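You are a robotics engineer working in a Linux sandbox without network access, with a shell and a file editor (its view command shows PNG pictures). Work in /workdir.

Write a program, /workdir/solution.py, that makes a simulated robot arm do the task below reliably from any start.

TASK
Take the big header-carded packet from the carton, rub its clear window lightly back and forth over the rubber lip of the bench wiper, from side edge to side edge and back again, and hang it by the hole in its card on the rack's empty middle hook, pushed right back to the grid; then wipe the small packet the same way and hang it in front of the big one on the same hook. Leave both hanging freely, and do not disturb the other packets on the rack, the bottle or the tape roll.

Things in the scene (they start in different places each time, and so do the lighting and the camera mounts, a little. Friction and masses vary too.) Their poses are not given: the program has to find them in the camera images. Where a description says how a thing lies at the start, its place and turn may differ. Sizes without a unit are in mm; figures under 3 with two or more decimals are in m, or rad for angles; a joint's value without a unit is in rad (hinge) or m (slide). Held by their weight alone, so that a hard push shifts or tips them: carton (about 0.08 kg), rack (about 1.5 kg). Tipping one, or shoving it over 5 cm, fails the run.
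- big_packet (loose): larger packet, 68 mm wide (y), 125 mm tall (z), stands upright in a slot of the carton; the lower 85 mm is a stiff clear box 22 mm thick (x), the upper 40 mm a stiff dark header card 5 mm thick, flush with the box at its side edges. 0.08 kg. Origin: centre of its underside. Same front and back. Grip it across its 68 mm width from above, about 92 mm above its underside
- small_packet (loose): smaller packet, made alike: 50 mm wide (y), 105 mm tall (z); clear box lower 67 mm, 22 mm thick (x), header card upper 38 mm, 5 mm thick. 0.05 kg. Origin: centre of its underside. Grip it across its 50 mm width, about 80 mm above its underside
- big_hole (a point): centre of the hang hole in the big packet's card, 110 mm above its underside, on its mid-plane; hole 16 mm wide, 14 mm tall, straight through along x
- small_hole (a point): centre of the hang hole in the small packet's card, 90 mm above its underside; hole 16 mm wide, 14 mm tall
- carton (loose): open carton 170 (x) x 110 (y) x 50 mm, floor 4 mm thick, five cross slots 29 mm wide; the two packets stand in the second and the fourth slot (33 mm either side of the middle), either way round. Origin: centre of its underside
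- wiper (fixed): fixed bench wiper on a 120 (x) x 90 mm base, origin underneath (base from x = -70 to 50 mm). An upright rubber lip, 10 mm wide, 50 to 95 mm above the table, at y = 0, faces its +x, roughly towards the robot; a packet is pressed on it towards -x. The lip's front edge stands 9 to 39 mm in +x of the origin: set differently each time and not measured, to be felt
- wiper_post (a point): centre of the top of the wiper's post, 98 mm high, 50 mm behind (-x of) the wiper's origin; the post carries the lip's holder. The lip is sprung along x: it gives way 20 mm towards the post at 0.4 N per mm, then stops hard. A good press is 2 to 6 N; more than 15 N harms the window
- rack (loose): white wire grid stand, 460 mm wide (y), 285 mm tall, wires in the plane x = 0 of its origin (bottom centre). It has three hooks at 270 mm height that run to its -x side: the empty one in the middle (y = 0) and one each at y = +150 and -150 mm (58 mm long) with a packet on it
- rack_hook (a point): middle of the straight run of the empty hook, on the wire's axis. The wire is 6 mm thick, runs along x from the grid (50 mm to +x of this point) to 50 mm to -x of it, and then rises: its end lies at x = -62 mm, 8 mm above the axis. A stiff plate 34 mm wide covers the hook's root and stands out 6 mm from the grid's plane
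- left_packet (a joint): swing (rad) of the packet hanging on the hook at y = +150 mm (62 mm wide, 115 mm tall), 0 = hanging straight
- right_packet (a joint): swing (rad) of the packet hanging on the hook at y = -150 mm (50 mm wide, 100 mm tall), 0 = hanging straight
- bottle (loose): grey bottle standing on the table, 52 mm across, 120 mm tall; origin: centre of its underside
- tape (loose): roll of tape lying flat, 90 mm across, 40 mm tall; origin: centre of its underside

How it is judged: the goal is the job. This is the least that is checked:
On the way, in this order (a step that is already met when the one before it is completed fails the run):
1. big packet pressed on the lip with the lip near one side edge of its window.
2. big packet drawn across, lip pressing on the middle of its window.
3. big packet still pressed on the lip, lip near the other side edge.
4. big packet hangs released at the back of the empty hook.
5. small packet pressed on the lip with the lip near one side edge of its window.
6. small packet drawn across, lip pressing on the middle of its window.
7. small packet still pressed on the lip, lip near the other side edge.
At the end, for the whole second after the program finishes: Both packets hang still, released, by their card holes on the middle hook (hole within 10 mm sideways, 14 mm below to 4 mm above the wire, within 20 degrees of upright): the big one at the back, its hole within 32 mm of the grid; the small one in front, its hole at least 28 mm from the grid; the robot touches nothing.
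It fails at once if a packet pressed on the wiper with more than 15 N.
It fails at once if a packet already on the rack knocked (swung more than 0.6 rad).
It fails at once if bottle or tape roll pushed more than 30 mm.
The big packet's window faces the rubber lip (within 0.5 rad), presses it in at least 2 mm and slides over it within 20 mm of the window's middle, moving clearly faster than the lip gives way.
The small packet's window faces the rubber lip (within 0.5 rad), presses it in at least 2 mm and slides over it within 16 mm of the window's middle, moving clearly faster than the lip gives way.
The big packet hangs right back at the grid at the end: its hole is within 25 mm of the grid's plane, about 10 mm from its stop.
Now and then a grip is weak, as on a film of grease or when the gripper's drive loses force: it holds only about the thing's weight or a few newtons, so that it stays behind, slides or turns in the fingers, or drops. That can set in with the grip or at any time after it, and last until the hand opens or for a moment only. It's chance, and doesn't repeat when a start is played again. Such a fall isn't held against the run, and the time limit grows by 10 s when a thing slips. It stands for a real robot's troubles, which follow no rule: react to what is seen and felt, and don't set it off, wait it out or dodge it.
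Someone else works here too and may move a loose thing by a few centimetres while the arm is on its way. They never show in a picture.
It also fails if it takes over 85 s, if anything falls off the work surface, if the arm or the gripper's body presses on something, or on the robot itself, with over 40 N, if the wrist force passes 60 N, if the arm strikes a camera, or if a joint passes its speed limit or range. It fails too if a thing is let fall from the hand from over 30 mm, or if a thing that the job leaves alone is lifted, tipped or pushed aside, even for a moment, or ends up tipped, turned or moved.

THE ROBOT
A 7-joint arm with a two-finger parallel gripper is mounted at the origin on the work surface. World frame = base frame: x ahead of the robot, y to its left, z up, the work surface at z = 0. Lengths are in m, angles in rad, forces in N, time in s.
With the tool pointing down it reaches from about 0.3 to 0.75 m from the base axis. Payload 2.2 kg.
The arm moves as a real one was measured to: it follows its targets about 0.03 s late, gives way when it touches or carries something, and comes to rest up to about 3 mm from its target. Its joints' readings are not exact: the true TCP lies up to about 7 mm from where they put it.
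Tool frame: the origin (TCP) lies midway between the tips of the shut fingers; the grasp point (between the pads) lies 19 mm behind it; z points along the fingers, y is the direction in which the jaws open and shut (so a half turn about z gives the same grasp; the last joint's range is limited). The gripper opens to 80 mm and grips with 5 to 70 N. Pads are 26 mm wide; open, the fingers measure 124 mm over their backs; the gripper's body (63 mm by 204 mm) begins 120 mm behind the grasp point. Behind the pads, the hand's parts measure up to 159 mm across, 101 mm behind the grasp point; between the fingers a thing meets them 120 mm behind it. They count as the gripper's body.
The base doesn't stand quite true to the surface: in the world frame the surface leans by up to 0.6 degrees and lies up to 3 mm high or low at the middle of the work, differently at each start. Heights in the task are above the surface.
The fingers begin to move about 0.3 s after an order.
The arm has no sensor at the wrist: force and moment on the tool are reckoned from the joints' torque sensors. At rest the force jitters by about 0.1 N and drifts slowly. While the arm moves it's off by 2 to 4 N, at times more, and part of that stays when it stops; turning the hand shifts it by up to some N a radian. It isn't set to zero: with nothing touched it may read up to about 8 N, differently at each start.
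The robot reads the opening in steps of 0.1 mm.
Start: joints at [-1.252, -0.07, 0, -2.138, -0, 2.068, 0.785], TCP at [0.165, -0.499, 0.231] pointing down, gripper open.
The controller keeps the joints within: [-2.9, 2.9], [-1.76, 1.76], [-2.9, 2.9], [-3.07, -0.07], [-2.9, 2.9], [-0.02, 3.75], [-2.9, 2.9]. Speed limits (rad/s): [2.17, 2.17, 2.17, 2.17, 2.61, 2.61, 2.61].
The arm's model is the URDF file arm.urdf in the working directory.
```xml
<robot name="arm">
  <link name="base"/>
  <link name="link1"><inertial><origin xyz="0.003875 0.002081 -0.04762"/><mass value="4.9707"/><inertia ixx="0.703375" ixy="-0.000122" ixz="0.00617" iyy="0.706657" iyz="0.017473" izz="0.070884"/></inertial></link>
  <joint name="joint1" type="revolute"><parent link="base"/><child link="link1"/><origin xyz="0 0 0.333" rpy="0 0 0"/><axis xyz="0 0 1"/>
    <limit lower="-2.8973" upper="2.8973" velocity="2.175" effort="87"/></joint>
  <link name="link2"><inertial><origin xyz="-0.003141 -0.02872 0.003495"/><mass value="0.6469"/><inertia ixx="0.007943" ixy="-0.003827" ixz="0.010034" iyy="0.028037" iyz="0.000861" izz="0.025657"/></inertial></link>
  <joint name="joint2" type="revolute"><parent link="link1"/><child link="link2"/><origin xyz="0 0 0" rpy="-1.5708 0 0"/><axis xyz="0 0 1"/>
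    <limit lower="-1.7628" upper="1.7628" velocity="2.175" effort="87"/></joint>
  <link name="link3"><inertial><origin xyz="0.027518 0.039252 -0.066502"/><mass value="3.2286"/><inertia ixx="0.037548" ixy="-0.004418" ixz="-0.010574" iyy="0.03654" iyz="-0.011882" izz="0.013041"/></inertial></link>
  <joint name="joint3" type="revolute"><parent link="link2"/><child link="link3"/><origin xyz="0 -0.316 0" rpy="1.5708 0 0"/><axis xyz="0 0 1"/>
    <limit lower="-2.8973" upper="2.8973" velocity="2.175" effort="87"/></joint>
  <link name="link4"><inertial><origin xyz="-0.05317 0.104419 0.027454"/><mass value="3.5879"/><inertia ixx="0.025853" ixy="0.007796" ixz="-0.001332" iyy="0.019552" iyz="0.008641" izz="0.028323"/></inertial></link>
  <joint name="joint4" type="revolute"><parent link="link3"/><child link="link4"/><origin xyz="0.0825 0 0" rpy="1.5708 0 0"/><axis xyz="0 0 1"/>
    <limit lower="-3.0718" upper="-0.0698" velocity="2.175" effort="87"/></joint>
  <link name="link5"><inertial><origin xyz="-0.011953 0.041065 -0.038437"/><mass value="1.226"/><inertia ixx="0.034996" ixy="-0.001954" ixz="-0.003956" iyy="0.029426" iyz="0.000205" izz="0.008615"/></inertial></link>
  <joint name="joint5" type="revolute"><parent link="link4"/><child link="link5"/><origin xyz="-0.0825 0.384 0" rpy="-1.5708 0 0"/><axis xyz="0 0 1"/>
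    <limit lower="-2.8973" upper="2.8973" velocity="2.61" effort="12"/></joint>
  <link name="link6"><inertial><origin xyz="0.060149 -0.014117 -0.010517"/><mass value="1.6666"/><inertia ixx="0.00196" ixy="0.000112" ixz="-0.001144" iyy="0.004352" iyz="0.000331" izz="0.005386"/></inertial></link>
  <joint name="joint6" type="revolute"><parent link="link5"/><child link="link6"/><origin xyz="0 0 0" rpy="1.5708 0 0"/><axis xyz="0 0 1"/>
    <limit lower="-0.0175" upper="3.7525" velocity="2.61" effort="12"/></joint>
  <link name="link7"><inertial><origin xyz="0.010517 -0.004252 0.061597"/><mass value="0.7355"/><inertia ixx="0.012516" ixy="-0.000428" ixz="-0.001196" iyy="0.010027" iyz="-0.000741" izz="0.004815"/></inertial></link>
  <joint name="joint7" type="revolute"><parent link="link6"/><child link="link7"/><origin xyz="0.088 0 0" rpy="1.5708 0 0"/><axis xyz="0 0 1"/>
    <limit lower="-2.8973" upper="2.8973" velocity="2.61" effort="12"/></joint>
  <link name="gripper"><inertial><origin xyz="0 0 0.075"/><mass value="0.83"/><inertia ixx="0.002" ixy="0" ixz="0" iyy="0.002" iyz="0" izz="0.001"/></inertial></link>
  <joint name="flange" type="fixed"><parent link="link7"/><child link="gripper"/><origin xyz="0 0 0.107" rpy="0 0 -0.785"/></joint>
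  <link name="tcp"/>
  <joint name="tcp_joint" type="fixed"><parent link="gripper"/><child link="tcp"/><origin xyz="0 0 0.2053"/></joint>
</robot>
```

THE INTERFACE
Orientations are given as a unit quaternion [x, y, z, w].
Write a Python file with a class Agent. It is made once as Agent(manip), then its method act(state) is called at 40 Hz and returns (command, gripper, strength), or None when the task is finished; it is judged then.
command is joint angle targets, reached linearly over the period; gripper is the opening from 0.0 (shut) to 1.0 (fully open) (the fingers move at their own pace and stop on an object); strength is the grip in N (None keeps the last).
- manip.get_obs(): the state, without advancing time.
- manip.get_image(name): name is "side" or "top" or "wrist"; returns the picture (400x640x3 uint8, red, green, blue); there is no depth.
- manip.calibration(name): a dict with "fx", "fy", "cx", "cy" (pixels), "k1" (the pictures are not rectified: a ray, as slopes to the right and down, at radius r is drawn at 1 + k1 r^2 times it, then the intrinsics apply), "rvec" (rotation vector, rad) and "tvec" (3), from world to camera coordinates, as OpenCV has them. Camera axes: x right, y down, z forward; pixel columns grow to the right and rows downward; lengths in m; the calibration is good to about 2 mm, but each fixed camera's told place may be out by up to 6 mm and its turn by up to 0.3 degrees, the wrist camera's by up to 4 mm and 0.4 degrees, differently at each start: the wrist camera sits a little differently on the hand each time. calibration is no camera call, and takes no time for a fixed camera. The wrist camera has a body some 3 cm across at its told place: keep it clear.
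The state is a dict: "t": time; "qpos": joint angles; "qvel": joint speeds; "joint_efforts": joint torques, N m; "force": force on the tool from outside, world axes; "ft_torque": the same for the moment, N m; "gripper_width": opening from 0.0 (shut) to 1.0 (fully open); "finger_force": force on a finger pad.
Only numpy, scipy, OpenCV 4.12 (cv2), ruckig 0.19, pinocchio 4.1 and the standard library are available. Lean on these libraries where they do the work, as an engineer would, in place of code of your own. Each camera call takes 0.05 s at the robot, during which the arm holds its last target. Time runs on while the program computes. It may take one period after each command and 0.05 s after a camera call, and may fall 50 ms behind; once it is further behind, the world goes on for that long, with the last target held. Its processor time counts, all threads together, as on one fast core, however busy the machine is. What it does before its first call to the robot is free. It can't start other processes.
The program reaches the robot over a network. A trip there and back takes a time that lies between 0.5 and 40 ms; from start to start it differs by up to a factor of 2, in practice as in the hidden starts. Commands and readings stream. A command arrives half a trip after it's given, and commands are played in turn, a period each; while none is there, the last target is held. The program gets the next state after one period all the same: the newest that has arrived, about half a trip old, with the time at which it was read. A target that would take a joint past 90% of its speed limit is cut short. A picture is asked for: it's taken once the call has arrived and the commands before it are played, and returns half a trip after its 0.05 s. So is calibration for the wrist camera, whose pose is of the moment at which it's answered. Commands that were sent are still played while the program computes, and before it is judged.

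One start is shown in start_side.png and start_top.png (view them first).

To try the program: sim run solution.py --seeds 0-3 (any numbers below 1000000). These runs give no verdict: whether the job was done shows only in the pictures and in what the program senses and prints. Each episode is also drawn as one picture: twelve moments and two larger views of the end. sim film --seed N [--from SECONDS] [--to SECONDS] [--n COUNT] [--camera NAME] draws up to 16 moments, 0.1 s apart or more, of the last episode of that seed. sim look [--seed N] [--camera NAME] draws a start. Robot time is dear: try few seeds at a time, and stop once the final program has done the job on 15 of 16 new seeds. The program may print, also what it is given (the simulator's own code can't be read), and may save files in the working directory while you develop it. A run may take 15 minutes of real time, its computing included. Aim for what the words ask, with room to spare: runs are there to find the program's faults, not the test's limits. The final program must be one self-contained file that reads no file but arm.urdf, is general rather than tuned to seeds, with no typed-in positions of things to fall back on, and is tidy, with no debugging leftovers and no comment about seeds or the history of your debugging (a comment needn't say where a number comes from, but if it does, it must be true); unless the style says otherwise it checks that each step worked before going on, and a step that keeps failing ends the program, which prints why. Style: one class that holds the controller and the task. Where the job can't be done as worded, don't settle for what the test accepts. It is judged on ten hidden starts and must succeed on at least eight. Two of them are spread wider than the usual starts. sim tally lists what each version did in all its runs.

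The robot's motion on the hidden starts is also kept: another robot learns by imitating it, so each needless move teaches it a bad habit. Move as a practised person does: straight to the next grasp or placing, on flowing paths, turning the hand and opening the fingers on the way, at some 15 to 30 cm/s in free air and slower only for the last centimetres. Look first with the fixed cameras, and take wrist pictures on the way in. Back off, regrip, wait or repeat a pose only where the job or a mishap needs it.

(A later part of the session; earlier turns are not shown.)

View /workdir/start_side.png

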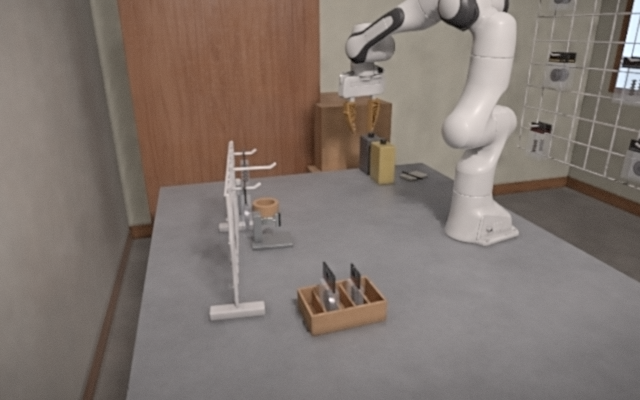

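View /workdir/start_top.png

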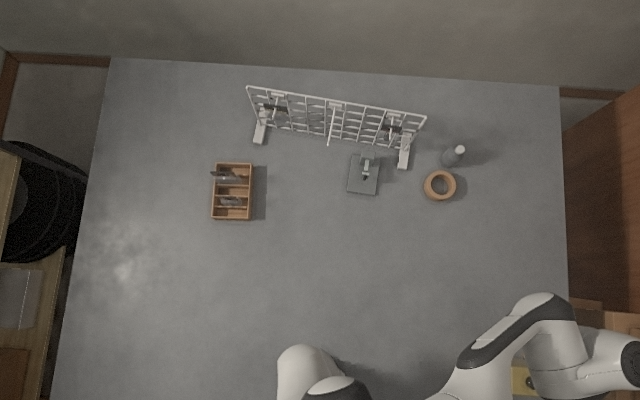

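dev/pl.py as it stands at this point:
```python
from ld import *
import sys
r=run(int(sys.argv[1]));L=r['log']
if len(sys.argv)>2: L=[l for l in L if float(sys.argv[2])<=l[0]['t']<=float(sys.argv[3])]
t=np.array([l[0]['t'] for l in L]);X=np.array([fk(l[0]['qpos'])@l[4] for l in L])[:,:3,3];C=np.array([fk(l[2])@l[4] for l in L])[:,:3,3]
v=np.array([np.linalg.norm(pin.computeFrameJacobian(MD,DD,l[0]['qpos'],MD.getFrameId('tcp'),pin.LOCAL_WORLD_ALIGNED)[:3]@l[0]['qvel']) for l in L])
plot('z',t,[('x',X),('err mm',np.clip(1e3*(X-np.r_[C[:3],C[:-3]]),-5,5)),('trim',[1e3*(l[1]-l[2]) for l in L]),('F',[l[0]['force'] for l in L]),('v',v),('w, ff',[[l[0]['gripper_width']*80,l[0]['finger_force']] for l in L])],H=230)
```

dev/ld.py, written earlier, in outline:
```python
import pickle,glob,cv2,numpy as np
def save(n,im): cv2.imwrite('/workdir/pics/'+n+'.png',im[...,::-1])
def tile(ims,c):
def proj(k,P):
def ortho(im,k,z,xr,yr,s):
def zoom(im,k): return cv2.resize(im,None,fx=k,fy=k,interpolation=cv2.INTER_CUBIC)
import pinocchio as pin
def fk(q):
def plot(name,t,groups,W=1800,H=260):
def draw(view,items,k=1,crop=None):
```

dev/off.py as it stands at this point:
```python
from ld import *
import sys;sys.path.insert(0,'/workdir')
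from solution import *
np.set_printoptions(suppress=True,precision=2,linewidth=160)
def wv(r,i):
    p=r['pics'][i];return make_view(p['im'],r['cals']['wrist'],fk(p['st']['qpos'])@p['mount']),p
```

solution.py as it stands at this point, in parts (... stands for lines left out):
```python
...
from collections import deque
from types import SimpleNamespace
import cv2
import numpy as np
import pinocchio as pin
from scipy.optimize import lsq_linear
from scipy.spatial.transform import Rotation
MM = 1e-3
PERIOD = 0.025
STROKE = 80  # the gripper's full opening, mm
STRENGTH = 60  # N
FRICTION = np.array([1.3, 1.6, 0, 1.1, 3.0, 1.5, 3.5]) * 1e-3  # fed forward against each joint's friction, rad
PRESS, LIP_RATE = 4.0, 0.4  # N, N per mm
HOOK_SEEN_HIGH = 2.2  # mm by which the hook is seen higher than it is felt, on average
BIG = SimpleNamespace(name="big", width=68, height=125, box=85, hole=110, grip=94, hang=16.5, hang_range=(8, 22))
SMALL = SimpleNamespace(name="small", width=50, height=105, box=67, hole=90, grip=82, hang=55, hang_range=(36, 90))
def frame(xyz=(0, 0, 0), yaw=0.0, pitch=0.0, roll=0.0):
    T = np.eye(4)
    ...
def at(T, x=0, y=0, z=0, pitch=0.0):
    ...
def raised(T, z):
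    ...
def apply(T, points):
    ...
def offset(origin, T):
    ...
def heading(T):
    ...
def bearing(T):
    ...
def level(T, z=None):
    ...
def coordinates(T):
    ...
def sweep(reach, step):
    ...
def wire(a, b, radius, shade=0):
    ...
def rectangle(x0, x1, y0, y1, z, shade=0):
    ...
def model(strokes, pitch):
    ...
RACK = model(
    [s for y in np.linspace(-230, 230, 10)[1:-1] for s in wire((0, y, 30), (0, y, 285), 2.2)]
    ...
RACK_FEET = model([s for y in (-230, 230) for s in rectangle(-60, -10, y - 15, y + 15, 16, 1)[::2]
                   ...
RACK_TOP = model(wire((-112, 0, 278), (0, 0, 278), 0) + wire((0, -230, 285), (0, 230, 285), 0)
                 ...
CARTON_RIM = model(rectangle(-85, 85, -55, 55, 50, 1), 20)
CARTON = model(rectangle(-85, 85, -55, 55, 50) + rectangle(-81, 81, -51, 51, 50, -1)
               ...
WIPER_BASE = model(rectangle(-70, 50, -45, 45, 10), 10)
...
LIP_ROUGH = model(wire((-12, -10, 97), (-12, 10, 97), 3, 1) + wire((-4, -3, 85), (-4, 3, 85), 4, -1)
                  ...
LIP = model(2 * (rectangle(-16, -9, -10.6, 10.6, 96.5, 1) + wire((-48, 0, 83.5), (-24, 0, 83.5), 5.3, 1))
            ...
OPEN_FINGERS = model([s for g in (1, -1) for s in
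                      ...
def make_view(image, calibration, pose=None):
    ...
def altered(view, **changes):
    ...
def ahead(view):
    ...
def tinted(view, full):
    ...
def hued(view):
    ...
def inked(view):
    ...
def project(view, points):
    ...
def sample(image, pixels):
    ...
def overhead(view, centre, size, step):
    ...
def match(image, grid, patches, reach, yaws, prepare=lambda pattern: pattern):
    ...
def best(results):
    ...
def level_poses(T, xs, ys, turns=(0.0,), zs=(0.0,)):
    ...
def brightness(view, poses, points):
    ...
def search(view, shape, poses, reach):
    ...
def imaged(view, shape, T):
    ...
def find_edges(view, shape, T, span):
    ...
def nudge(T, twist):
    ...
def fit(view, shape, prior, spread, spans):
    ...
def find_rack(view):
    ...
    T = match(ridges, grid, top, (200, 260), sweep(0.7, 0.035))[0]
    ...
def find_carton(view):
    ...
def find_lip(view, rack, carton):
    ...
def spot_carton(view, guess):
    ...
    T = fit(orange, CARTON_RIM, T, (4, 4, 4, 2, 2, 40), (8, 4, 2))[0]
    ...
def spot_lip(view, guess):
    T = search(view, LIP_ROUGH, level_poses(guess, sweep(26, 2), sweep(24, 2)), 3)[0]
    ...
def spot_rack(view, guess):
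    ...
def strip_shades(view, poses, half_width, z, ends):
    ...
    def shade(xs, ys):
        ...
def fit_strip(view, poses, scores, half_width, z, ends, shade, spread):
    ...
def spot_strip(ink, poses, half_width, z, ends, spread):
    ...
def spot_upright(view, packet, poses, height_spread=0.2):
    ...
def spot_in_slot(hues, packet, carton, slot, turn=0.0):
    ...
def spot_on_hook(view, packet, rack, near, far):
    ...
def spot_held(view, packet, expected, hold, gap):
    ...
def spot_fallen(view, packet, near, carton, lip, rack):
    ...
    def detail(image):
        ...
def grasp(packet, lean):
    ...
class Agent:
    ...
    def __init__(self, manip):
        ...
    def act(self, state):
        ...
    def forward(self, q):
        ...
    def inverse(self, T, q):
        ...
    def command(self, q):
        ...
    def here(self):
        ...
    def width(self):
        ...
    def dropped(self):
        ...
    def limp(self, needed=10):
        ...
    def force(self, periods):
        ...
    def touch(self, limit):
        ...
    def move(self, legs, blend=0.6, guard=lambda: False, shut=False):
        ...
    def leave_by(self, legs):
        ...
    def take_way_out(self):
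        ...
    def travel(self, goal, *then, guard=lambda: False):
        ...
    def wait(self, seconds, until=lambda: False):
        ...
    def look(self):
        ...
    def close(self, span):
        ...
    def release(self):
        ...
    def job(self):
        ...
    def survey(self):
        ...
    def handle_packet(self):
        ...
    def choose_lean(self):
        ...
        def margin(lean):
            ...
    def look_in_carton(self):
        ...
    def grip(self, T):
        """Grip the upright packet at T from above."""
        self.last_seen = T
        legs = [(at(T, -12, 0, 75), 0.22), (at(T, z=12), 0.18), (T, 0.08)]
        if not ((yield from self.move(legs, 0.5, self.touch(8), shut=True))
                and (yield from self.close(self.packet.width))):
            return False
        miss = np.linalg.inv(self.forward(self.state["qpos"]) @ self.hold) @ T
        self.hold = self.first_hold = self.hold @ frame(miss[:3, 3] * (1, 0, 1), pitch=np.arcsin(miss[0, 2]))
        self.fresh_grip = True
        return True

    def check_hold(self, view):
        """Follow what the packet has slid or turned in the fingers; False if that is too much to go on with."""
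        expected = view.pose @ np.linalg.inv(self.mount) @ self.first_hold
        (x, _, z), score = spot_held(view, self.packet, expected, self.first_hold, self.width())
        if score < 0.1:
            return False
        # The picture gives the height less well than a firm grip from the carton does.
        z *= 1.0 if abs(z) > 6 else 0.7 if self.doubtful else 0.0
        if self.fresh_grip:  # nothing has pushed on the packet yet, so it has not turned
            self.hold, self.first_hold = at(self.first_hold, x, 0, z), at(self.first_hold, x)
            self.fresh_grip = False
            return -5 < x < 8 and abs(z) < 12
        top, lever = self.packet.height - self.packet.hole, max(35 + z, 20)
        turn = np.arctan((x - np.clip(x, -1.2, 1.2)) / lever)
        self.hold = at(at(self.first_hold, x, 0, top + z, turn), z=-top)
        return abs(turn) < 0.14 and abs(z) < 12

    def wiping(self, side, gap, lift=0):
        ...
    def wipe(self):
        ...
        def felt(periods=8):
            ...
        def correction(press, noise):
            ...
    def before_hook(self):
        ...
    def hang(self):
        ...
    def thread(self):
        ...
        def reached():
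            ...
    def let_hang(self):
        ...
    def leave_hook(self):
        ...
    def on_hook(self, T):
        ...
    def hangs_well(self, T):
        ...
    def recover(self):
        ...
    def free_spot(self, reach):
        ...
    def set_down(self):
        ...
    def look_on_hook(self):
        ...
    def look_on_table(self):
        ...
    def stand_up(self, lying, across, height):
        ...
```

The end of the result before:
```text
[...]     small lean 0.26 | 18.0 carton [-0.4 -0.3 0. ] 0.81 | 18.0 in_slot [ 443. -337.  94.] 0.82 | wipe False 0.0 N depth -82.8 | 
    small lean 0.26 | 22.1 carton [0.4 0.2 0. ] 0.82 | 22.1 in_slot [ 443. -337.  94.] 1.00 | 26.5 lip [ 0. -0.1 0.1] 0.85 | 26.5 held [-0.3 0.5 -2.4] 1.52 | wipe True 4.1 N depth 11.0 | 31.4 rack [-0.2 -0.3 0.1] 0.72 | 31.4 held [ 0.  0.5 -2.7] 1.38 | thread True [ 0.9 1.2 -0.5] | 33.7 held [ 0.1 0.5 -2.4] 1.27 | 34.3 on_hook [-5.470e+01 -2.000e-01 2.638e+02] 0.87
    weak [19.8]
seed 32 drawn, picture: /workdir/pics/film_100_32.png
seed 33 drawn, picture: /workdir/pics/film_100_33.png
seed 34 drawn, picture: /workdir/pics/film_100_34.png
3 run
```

```bash
cd /workdir/dev; python3 pl.py 32 11 30; python3 -c "
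from ld import *
P=run(32)['pics'];print([round(p['st']['t'],1) for p in P])
save('a',tile([P[i]['im'] for i in (3,4,5,6,7,8,12,13,14)],3))
save('b',tile([zoom(P[i]['im'][215:315,160:390],4) for i in (3,4,7,12,13,14)],2))"
```

View /workdir/pics/z.png

View /workdir/pics/a.png

View /workdir/pics/b.png

```text
[0.1, 0.1, 2.4, 6.7, 11.9, 15.4, 16.5, 19.1, 19.7, 22.7, 26.8, 31.1, 35.7, 40.7, 43.0, 43.6]
```

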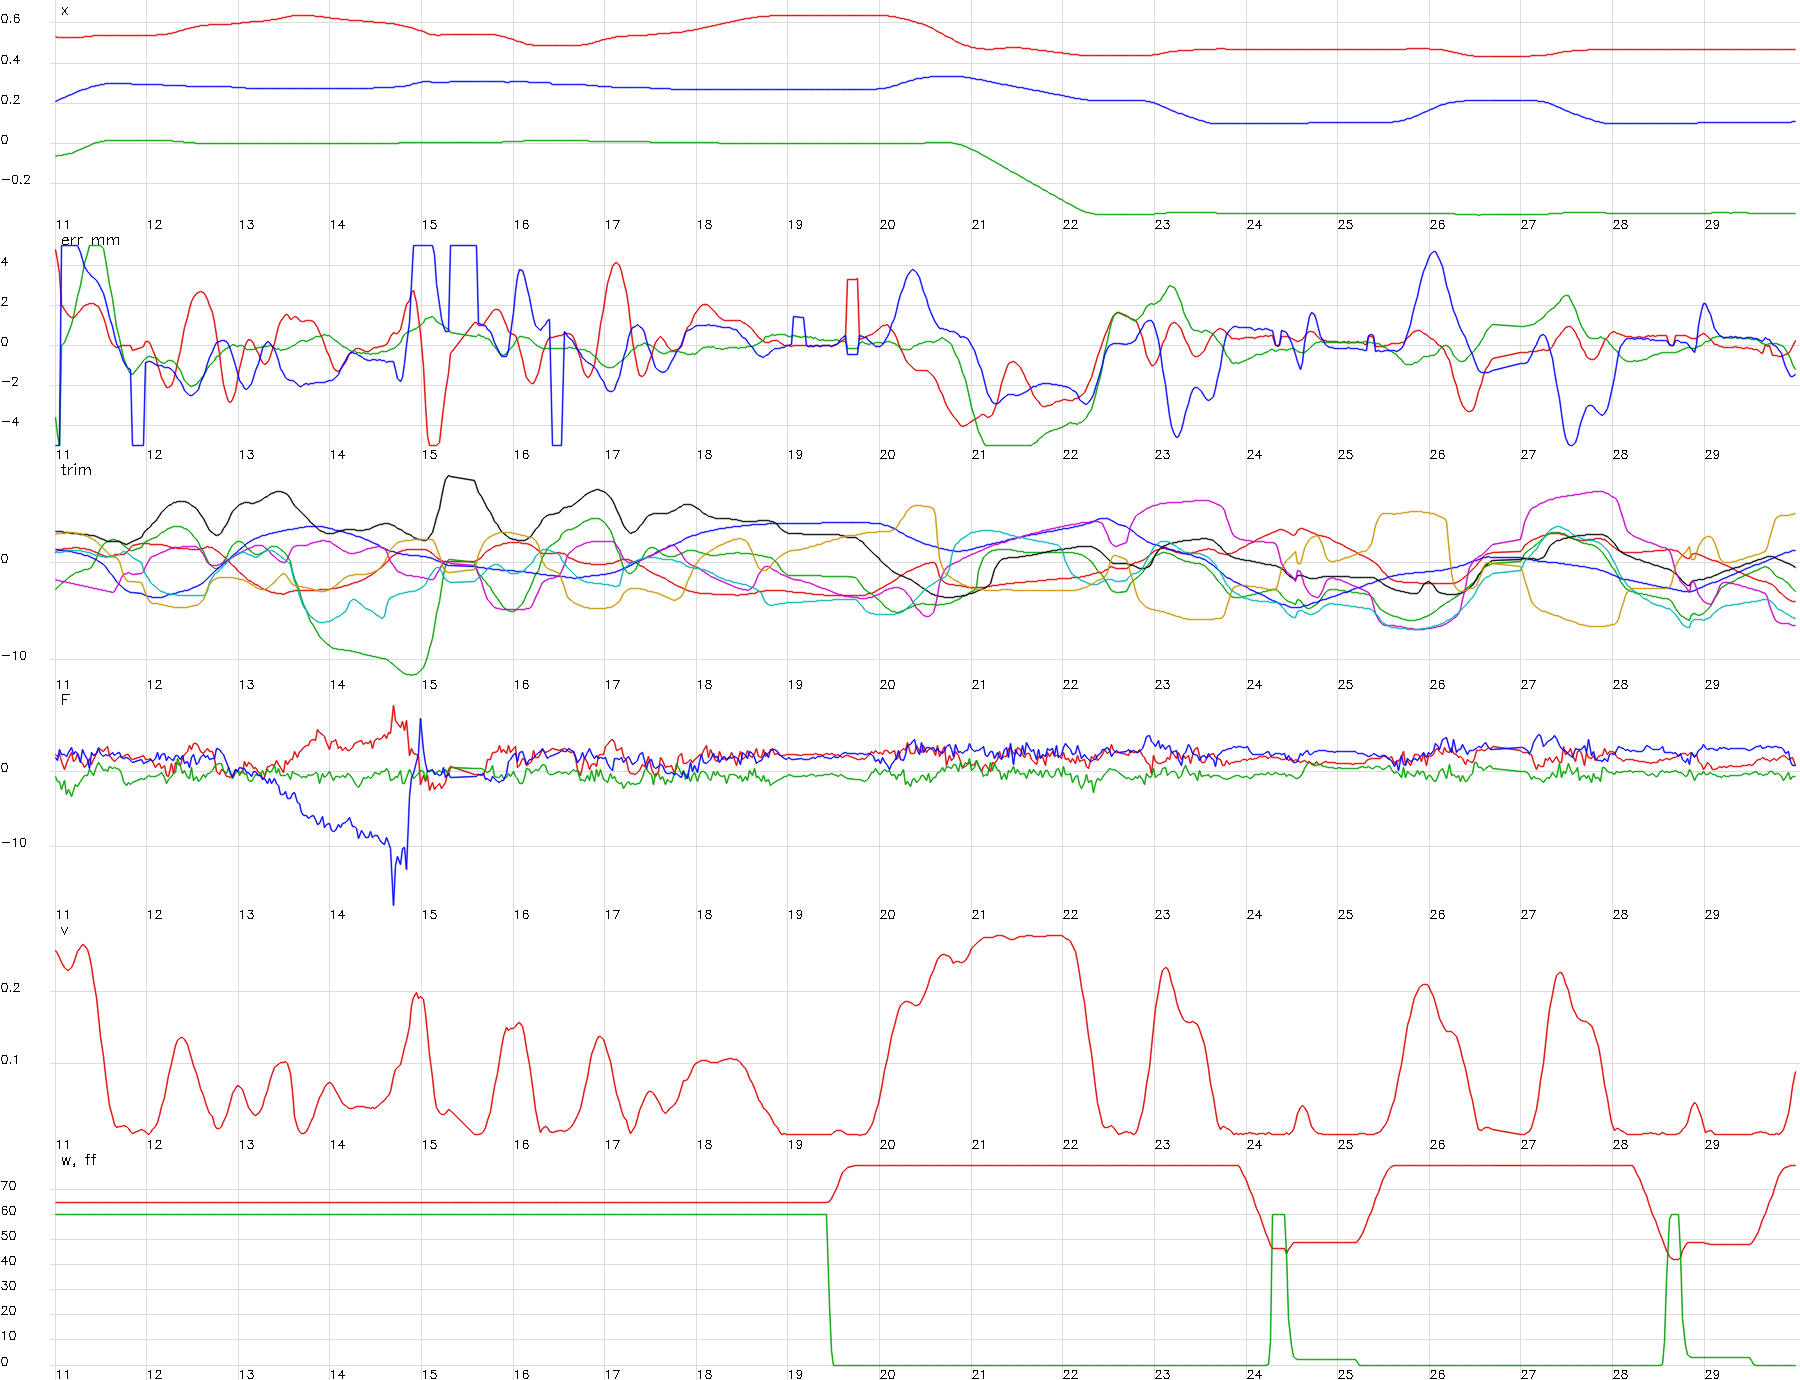

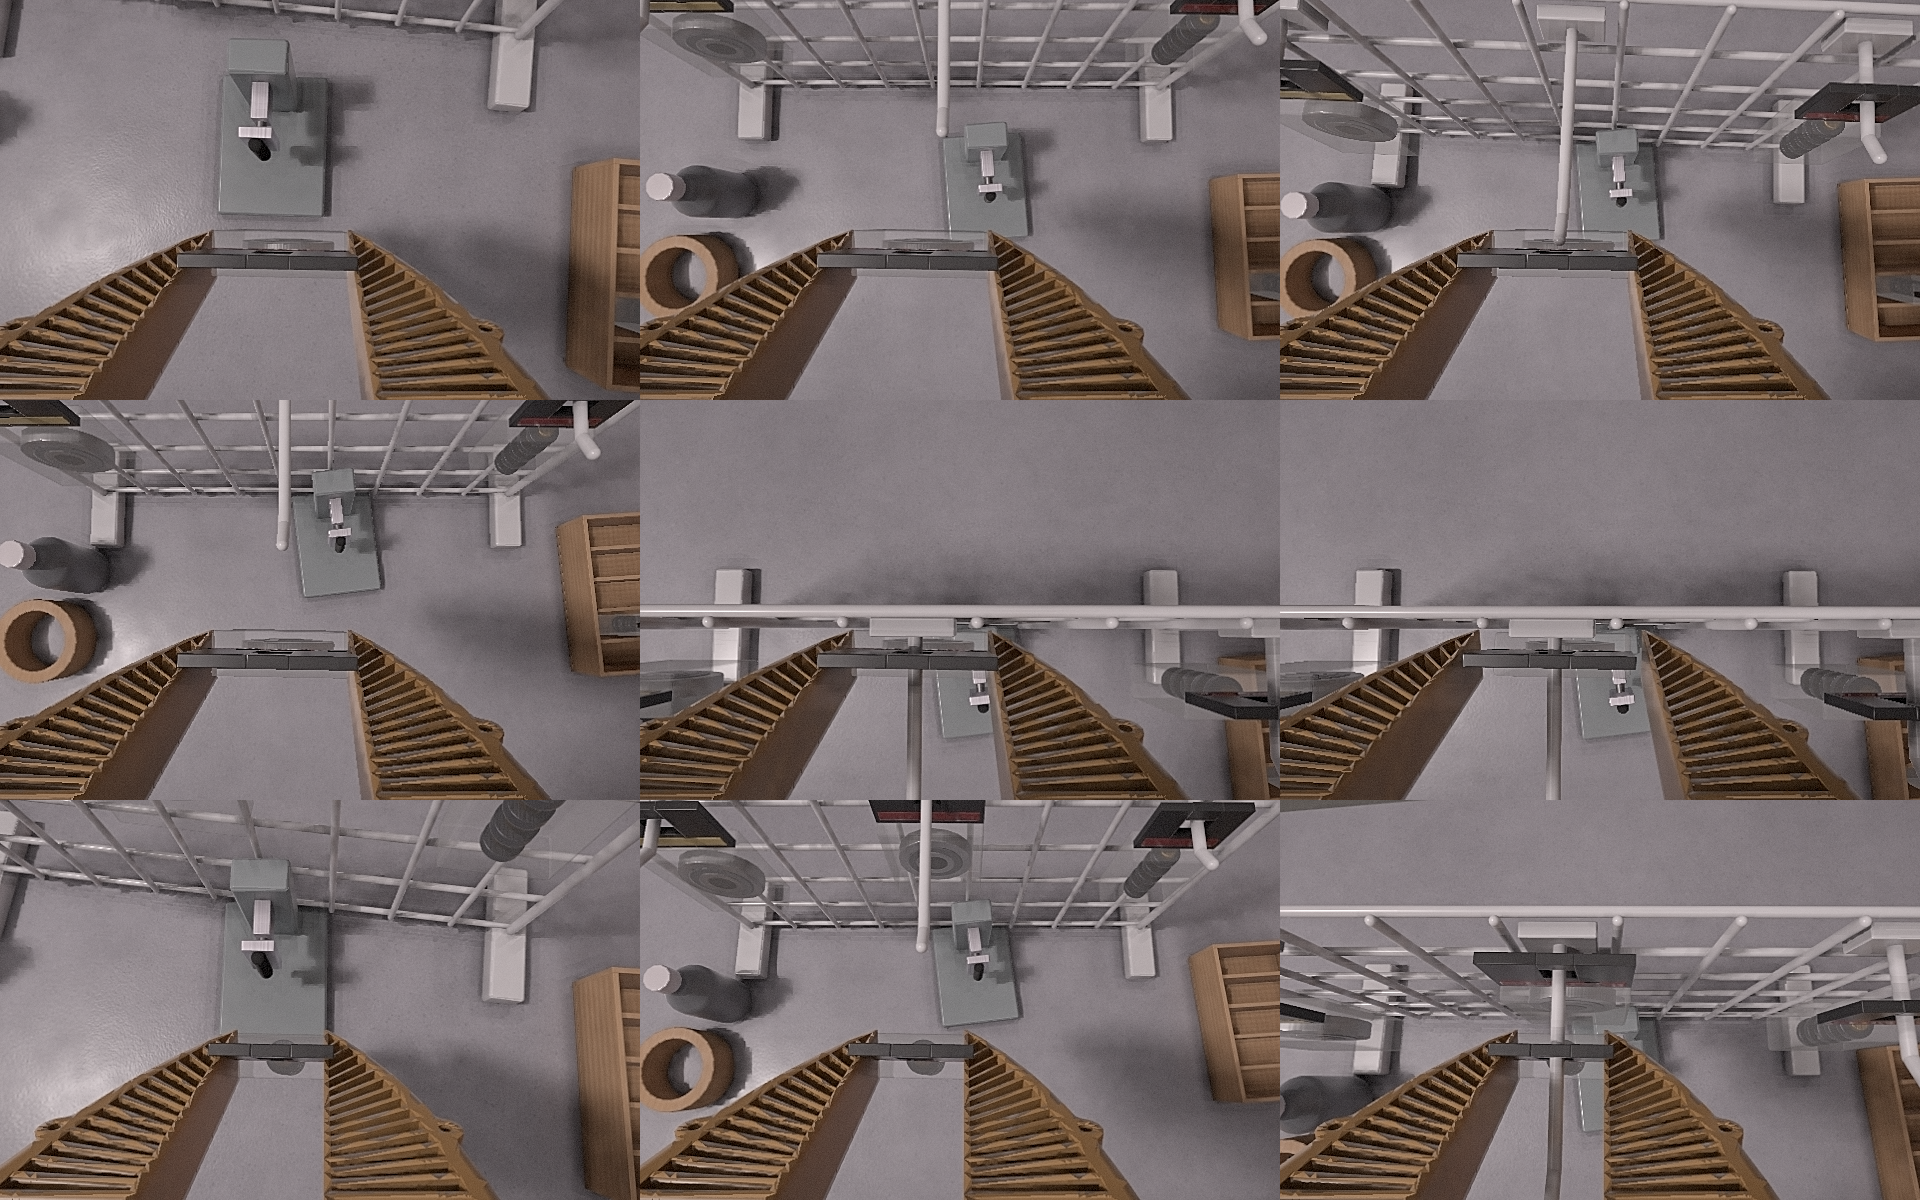

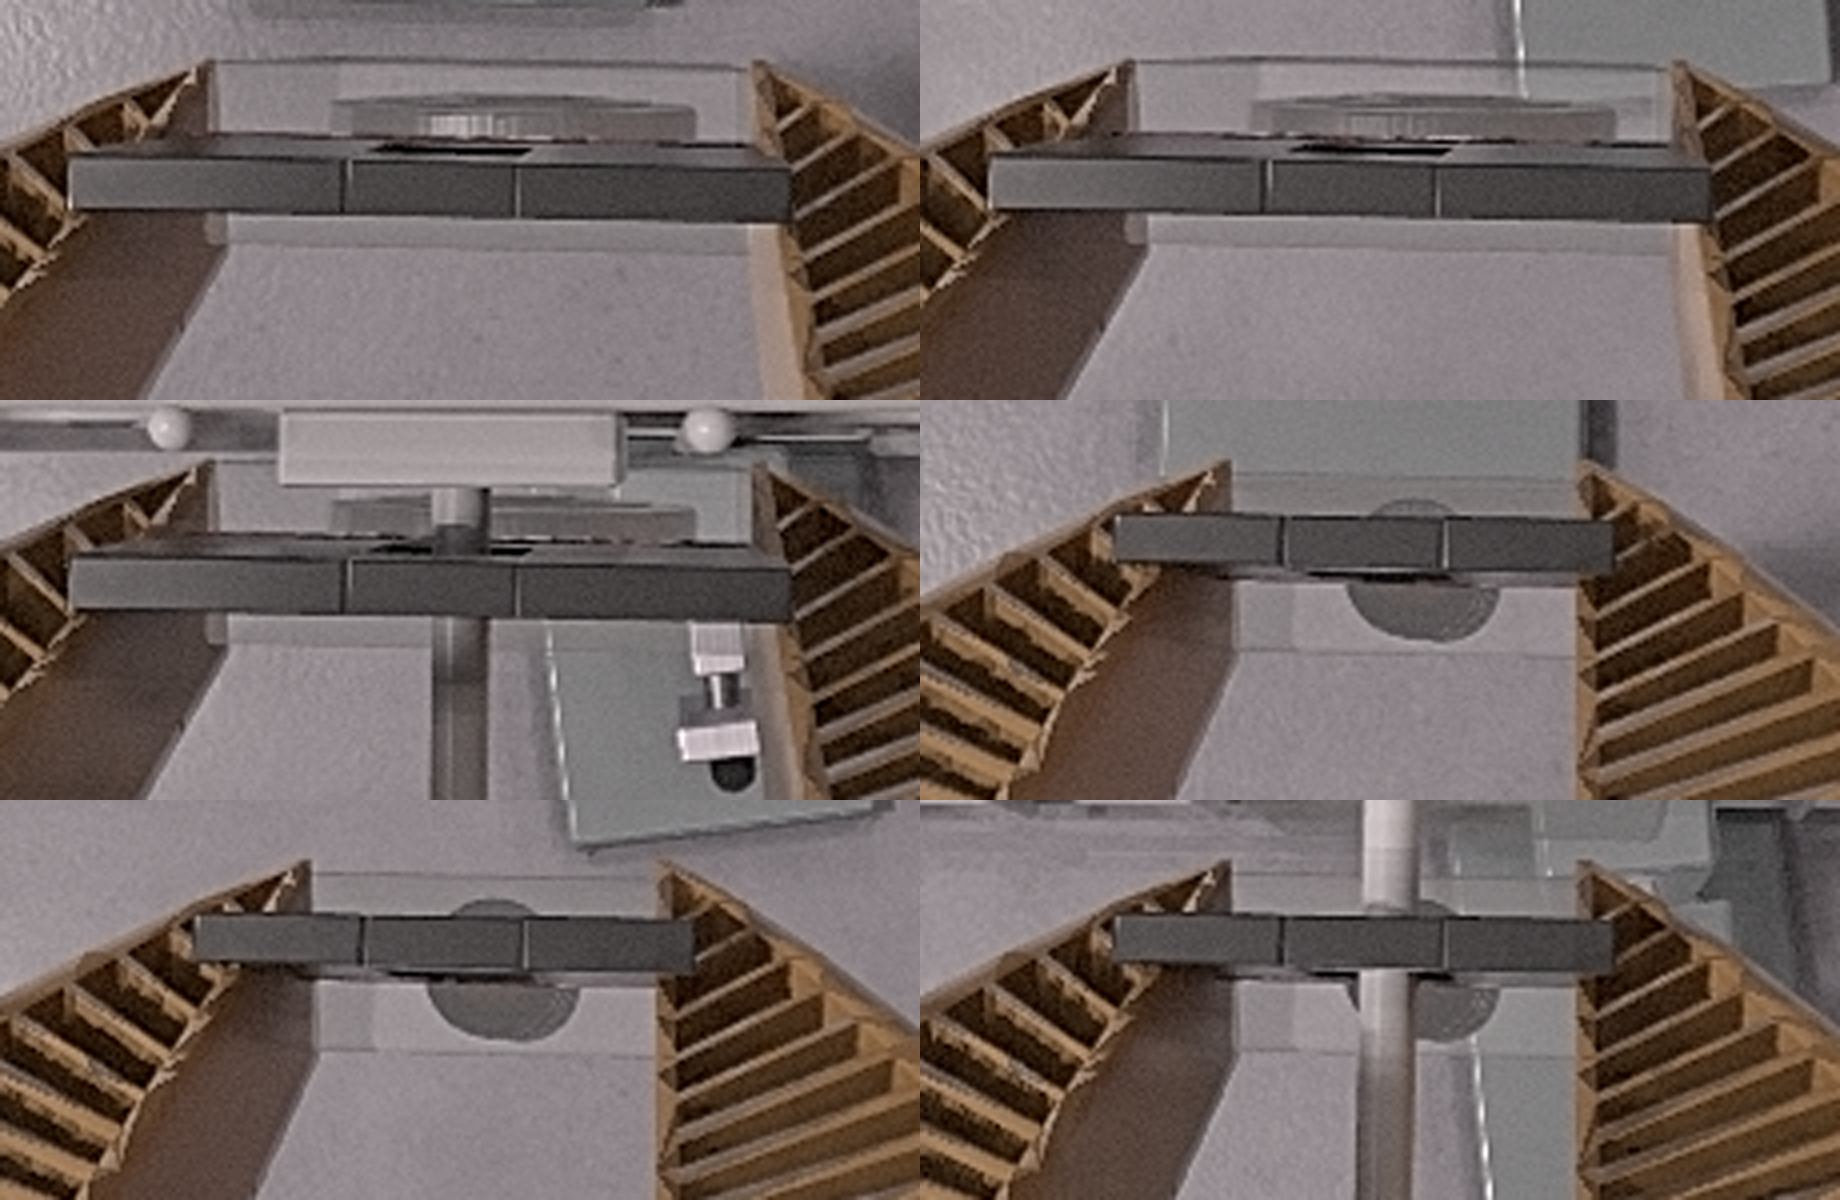

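```bash
cd /workdir/dev; cp ../solution.py v3.py; cat > t21.py <<'E'
from off import *
import v3,solution as S,pickle
X=[]
for n in list(range(2,18))+[20,21,22,23,24,26,27,28,29,30,31,32,33,34]:
  r=run(n)
  if n<18: it=[(i,BIG,3) for i in (3,4,5)]+[(i,SMALL,8) for i in (8,9,10)]
  else: it=[(i,None,None) for name,i,res in r['res'] if name=='spot_held']
  for i,pk,j in it:
    v,p=wv(r,i);w=p['st']['gripper_width']*80;pk=BIG if w>55 else SMALL;hold=r['pics'][j]['hold'] if j else p['first_hold']
    X.append((n,i,v,pk,fk(p['st']['qpos'])@hold,hold,w))
def held2(view,packet,expected,hold,gap,k=1.0,full=.15):
    (x0,y0,z0),score=v3.spot_held(view,packet,expected,hold,gap)
    ink=inked(view);g=.5*ink.grey+k*tinted(view,full).grey
    ink=altered(ink,grey=g,rgb=cv2.merge([g]*3),pose=np.linalg.inv(expected)@view.pose)
    z=packet.height-packet.hole
    poses=level_poses(at(np.eye(4),x0,0,z0),sweep(3.5,.7),(0,),zs=sweep(10,1))
    sunk=apply(hold,poses[:,:3]+np.array([-2.5,0,z])*MM)[:,0]<10.6*MM
    cases=(sunk,(gap-.3)/2,(-2.1,-.9)),(~sunk,(packet.width-.7)/2,(.9,2.1))
    T,s=best(spot_strip(ink,poses[w],hw,z,e,(2,1,3,1,1,20)) for w,hw,e in cases if w.any())
    return T[:3,3]/MM,score
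if __name__=='__main__':
  R=[np.array([f(*x[2:])[0] for x in X]) for f in (v3.spot_held,lambda *a:held2(*a,.4),held2,lambda *a:held2(*a,1,.3))]
  ns=np.array([x[0] for x in X])
  for n in sorted(set(ns)):
    for r in R: print(n,' '.join('%5.1f'%z for z in r[ns==n,2]))
    print()
E
python3 t21.py | paste - - - - - | sed 's/\t/ |/g' | cut -c1-260
```

```text
2  -0.9  -3.8  -0.8  -0.7  -0.9  -0.7 |2  -4.3  -2.0  -4.3  -1.1  -0.8  -0.7 |2  -5.1  -4.0  -4.7  -2.6  -1.6  -2.3 |2  -2.2  -2.4  -2.9  -3.3  -0.5  -4.8 |
3  -1.0  -0.9  -0.7  -3.8  -1.7  -1.5 |3  -1.7  -1.6  -1.3  -1.3  -1.8  -1.8 |3  -4.6  -4.1  -5.1  -5.4  -6.8  -2.8 |3  -3.0  -2.9  -2.9  -0.3  -5.7  -3.4 |
4   1.8   2.0   2.0  11.0  10.8  10.9 |4  -0.8  -0.6  -1.0   7.4  13.8  11.5 |4   0.3  -1.1   0.4   7.7  13.5   8.2 |4  -0.3  -0.2  -1.3   8.3  14.1  13.8 |
5   0.3   0.5   0.5  -0.3  -0.2  -0.3 |5  -0.8  -1.5  -1.8  -2.1  -0.6  -2.9 |5  -1.2  -4.0  -4.7  -4.1  -3.8  -4.2 |5  -1.8  -0.9  -3.1   0.2  -0.9  -0.6 |
6   0.3   0.5   0.2   0.0   0.0  -0.0 |6  -1.1  -1.6  -2.1  -3.5  -2.3  -2.1 |6  -3.4  -3.5  -1.3  -1.6   1.2  -5.2 |6  -0.4  -2.1  -2.9  -0.9   2.1  -1.0 |
7   0.3   1.6  -0.4  -1.3   1.2   0.2 |7  -1.0  -1.0  -0.8  -2.1  -4.0  -1.2 |7  -1.6  -2.2  -1.9  -0.5  -0.4   0.4 |7  -0.4  -1.0  -0.5   0.8  -2.4  -3.1 |
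8   0.8  -0.7  -0.7  -0.3  -2.4  -1.4 |8  -2.2  -1.2  -1.4  -0.5  -2.4  -2.1 |8  -4.3  -1.7  -4.2  -4.3  -3.2   0.1 |8  -2.0  -2.6  -0.1  -2.9  -1.4   1.1 |
9   0.7  -0.2  -0.1   0.5   0.2   0.5 |9  -2.9  -2.0  -1.2  -1.8  -1.8   0.2 |9  -1.5  -2.9  -2.6  -2.1  -3.0  -2.8 |9  -3.8  -1.8  -1.9  -1.6   0.4   0.9 |
10  -0.6   0.3   0.2  -1.1  -0.1  -0.5 |10  -2.3  -1.0  -1.7  -2.8  -0.9   2.5 |10  -3.2  -1.6  -2.3   1.2  -5.5  -4.1 |10  -1.5  -0.7  -2.4   3.1  -0.9   0.9 |
11  -0.2  -0.0  -0.1  -2.1  -3.5  -2.5 |11  -1.8  -1.8  -1.1  -3.3  -2.3  -2.4 |11  -4.2  -3.7  -3.3  -5.4 -10.7 -11.8 |11  -1.8  -2.6   0.1  -4.4  -3.5  -3.1 |
12  -0.5  -0.7  -0.8  -3.3  -3.7  -3.7 |12  -2.4  -1.9  -1.5  -3.9  -3.2  -4.0 |12  -3.7  -3.4  -1.1  -4.1  -6.1  -6.6 |12  -2.1  -2.2  -2.5  -4.4  -7.0  -6.9 |
13  -0.5   0.3   0.7  -4.7  -1.8   0.3 |13  -0.3  -0.8  -0.3  -0.8   0.1   0.0 |13  -0.0  -0.3  -0.2  -1.1  -0.7  -0.5 |13   3.4   0.2   3.3   1.5  -0.4   1.6 |
14  -0.4  -1.0  -2.3  -3.6  -3.4  -4.9 |14  -1.9  -1.4  -1.1  -4.6  -4.4  -4.2 |14  -1.2  -1.4  -1.4  -5.6  -4.8  -5.0 |14  -0.6  -1.5  -1.0  -5.6  -4.5  -2.8 |
15  -0.4  -0.9  -0.6  -1.3  -2.2  -2.1 |15  -1.8  -2.0  -1.6  -3.3  -3.6  -3.5 |15  -2.4  -2.7  -2.4  -4.4  -5.1  -4.8 |15  -1.3  -1.8  -1.7  -3.2  -3.8  -3.4 |
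16   1.5   1.3   1.9   0.8   0.0   1.1 |16   0.4   0.6   0.5   0.2   1.0   2.4 |16  -0.3  -0.1   0.5  -3.6  -3.1  -2.8 |16   0.4   0.5   0.4  -1.7  -1.7   1.1 |
17  -0.1  -0.2  -0.2  -1.4  -1.5  -1.6 |17  -1.3  -2.2  -1.7  -1.7  -2.3  -3.7 |17  -1.4  -2.2  -4.7  -2.2  -5.3  -2.3 |17  -1.4  -1.9  -1.5   0.7  -2.9  -5.0 |
20   6.7   6.7   6.8   7.3   1.7   1.2   1.3 |20   6.2   5.8   8.0   6.3   0.0  -0.3  -0.3 |20   4.9   4.5   4.9   5.2  -1.9   1.9   0.3 |20   8.3   7.6   8.4   7.8   2.2   1.5  -0.6 |
21  -0.9  -0.0   1.5  -0.9  -1.9  -2.8 |21  -0.8  -1.0  -0.7  -0.9  -1.3  -1.0 |21  -1.0  -1.1  -0.8  -1.1  -1.2  -1.0 |21  -1.4  -0.6   2.6   1.2  -0.4  -0.4 |
22  -1.7  -1.5  -1.6  -2.9  -2.9  -2.9 |22  -2.2  -2.0  -2.0  -3.2  -3.1  -1.4 |22  -2.5  -6.0  -3.4  -3.8  -8.1  -4.9 |22  -5.5  -1.0  -0.8  -3.6  -6.8  -4.0 |
23  -0.7  -0.7  -0.8  -0.5  -0.5  -0.6  -0.3 |23  -1.5  -2.4  -2.5  -2.1  -1.7  -1.8  -1.2 |23  -3.2  -3.2  -3.2  -3.2  -3.2  -3.4  -3.3 |23  -2.0  -2.0  -2.1  -2.0  -1.3  -2.4  -1.8 |
24  -1.9  -2.4  -2.2  -2.4  -1.2  -3.0   1.8  -4.9 |24  -4.8  -6.1  -5.7  -5.1  -3.4  -3.4  -2.0  -5.2 |24  -5.8  -6.6  -6.9  -6.3  -4.7  -7.4  -5.3  -6.6 |24  -3.9  -4.6  -4.2  -4.4  -2.2  -3.8  -4.9  -3.2 |
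26   0.9   1.6   1.4  -0.1  -0.1  -5.5  -6.2   1.0   1.0 |26  -0.3   0.5   0.0  -0.3  -0.6  -7.4  -5.2   1.1   1.9 |26  -2.1  -2.3  -1.2  -5.9  -6.3  -8.4  -8.8  -4.7  -3.7 |26  -0.4   3.0  -0.7  -4.3  -2.6  -6.9  -3.4  -0.3  -0.9 |
27  -0.9  -2.1  -4.2  -1.5   1.9 |27  -3.3  -3.5  -4.0  -3.3  -2.1 |27  -3.9  -4.1  -4.6  -4.8  -3.2 |27  -1.8  -4.7  -2.3  -4.7  -0.3 |
28  -0.3   0.0   0.4  -1.4  -1.3  -2.8 |28  -1.7  -1.5  -1.7  -3.8  -3.3  -3.3 |28  -1.9  -2.1  -2.0  -3.5  -3.8  -3.7 |28  -1.2  -1.2  -1.0  -2.7  -2.9  -2.7 |
29  -0.9  -1.7  -1.5  -1.6   1.0  -0.7  -0.6 |29  -1.2  -2.3  -2.1  -2.2   0.5  -0.5  -0.4 |29  -3.6  -6.3  -4.7  -6.5 -10.1  -2.2  -1.9 |29  -3.1  -3.5  -3.5  -0.4   0.1  -1.3  -0.7 |
30  -2.0  -3.0  -2.8  -1.2  -0.8  -0.5 |30  -2.6  -2.8  -3.5  -2.1  -1.2  -2.2 |30  -5.6  -5.5  -6.3  -5.3  -5.9  -5.7 |30  -3.9  -4.4  -4.9  -3.8  -3.8  -3.4 |
31   0.1   0.4   0.7  -0.6  -0.1   0.1 |31  -1.2  -0.2  -0.7  -2.1  -2.8  -2.8 |31  -1.9  -1.7  -1.3  -3.8  -3.5  -3.3 |31   0.3  -0.9  -0.6  -0.6   0.0   0.0 |
32  -4.9  -7.9  -6.0  -7.9  -6.5   4.9   5.0   0.3 |32  -0.2   0.4   1.0  -1.3   1.1   1.0  -2.4  -2.2 |32   0.5   0.6   0.3   0.4   0.8  -1.1  -0.8  -0.9 |32   2.3   1.3   1.0   1.1   2.7   1.6   1.8   1.4 |
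33  -0.3   0.4  -0.1  -1.8  -0.2  -0.4 |33  -4.1  -2.1  -2.7  -3.2  -1.2  -1.8 |33  -4.0  -2.8  -3.4  -3.6  -6.1  -1.6 |33  -1.1  -1.2  -2.9  -2.0  -1.0  -0.7 |
34  -0.2  -1.1  -0.6  -2.4  -2.7  -2.4 |34  -1.4  -1.3  -1.3  -4.2  -4.3  -3.6 |34  -1.1  -2.1  -0.1  -3.8  -3.5  -4.5 |34  -2.5  -2.3   1.6  -5.6  -5.1  -5.0 |
```

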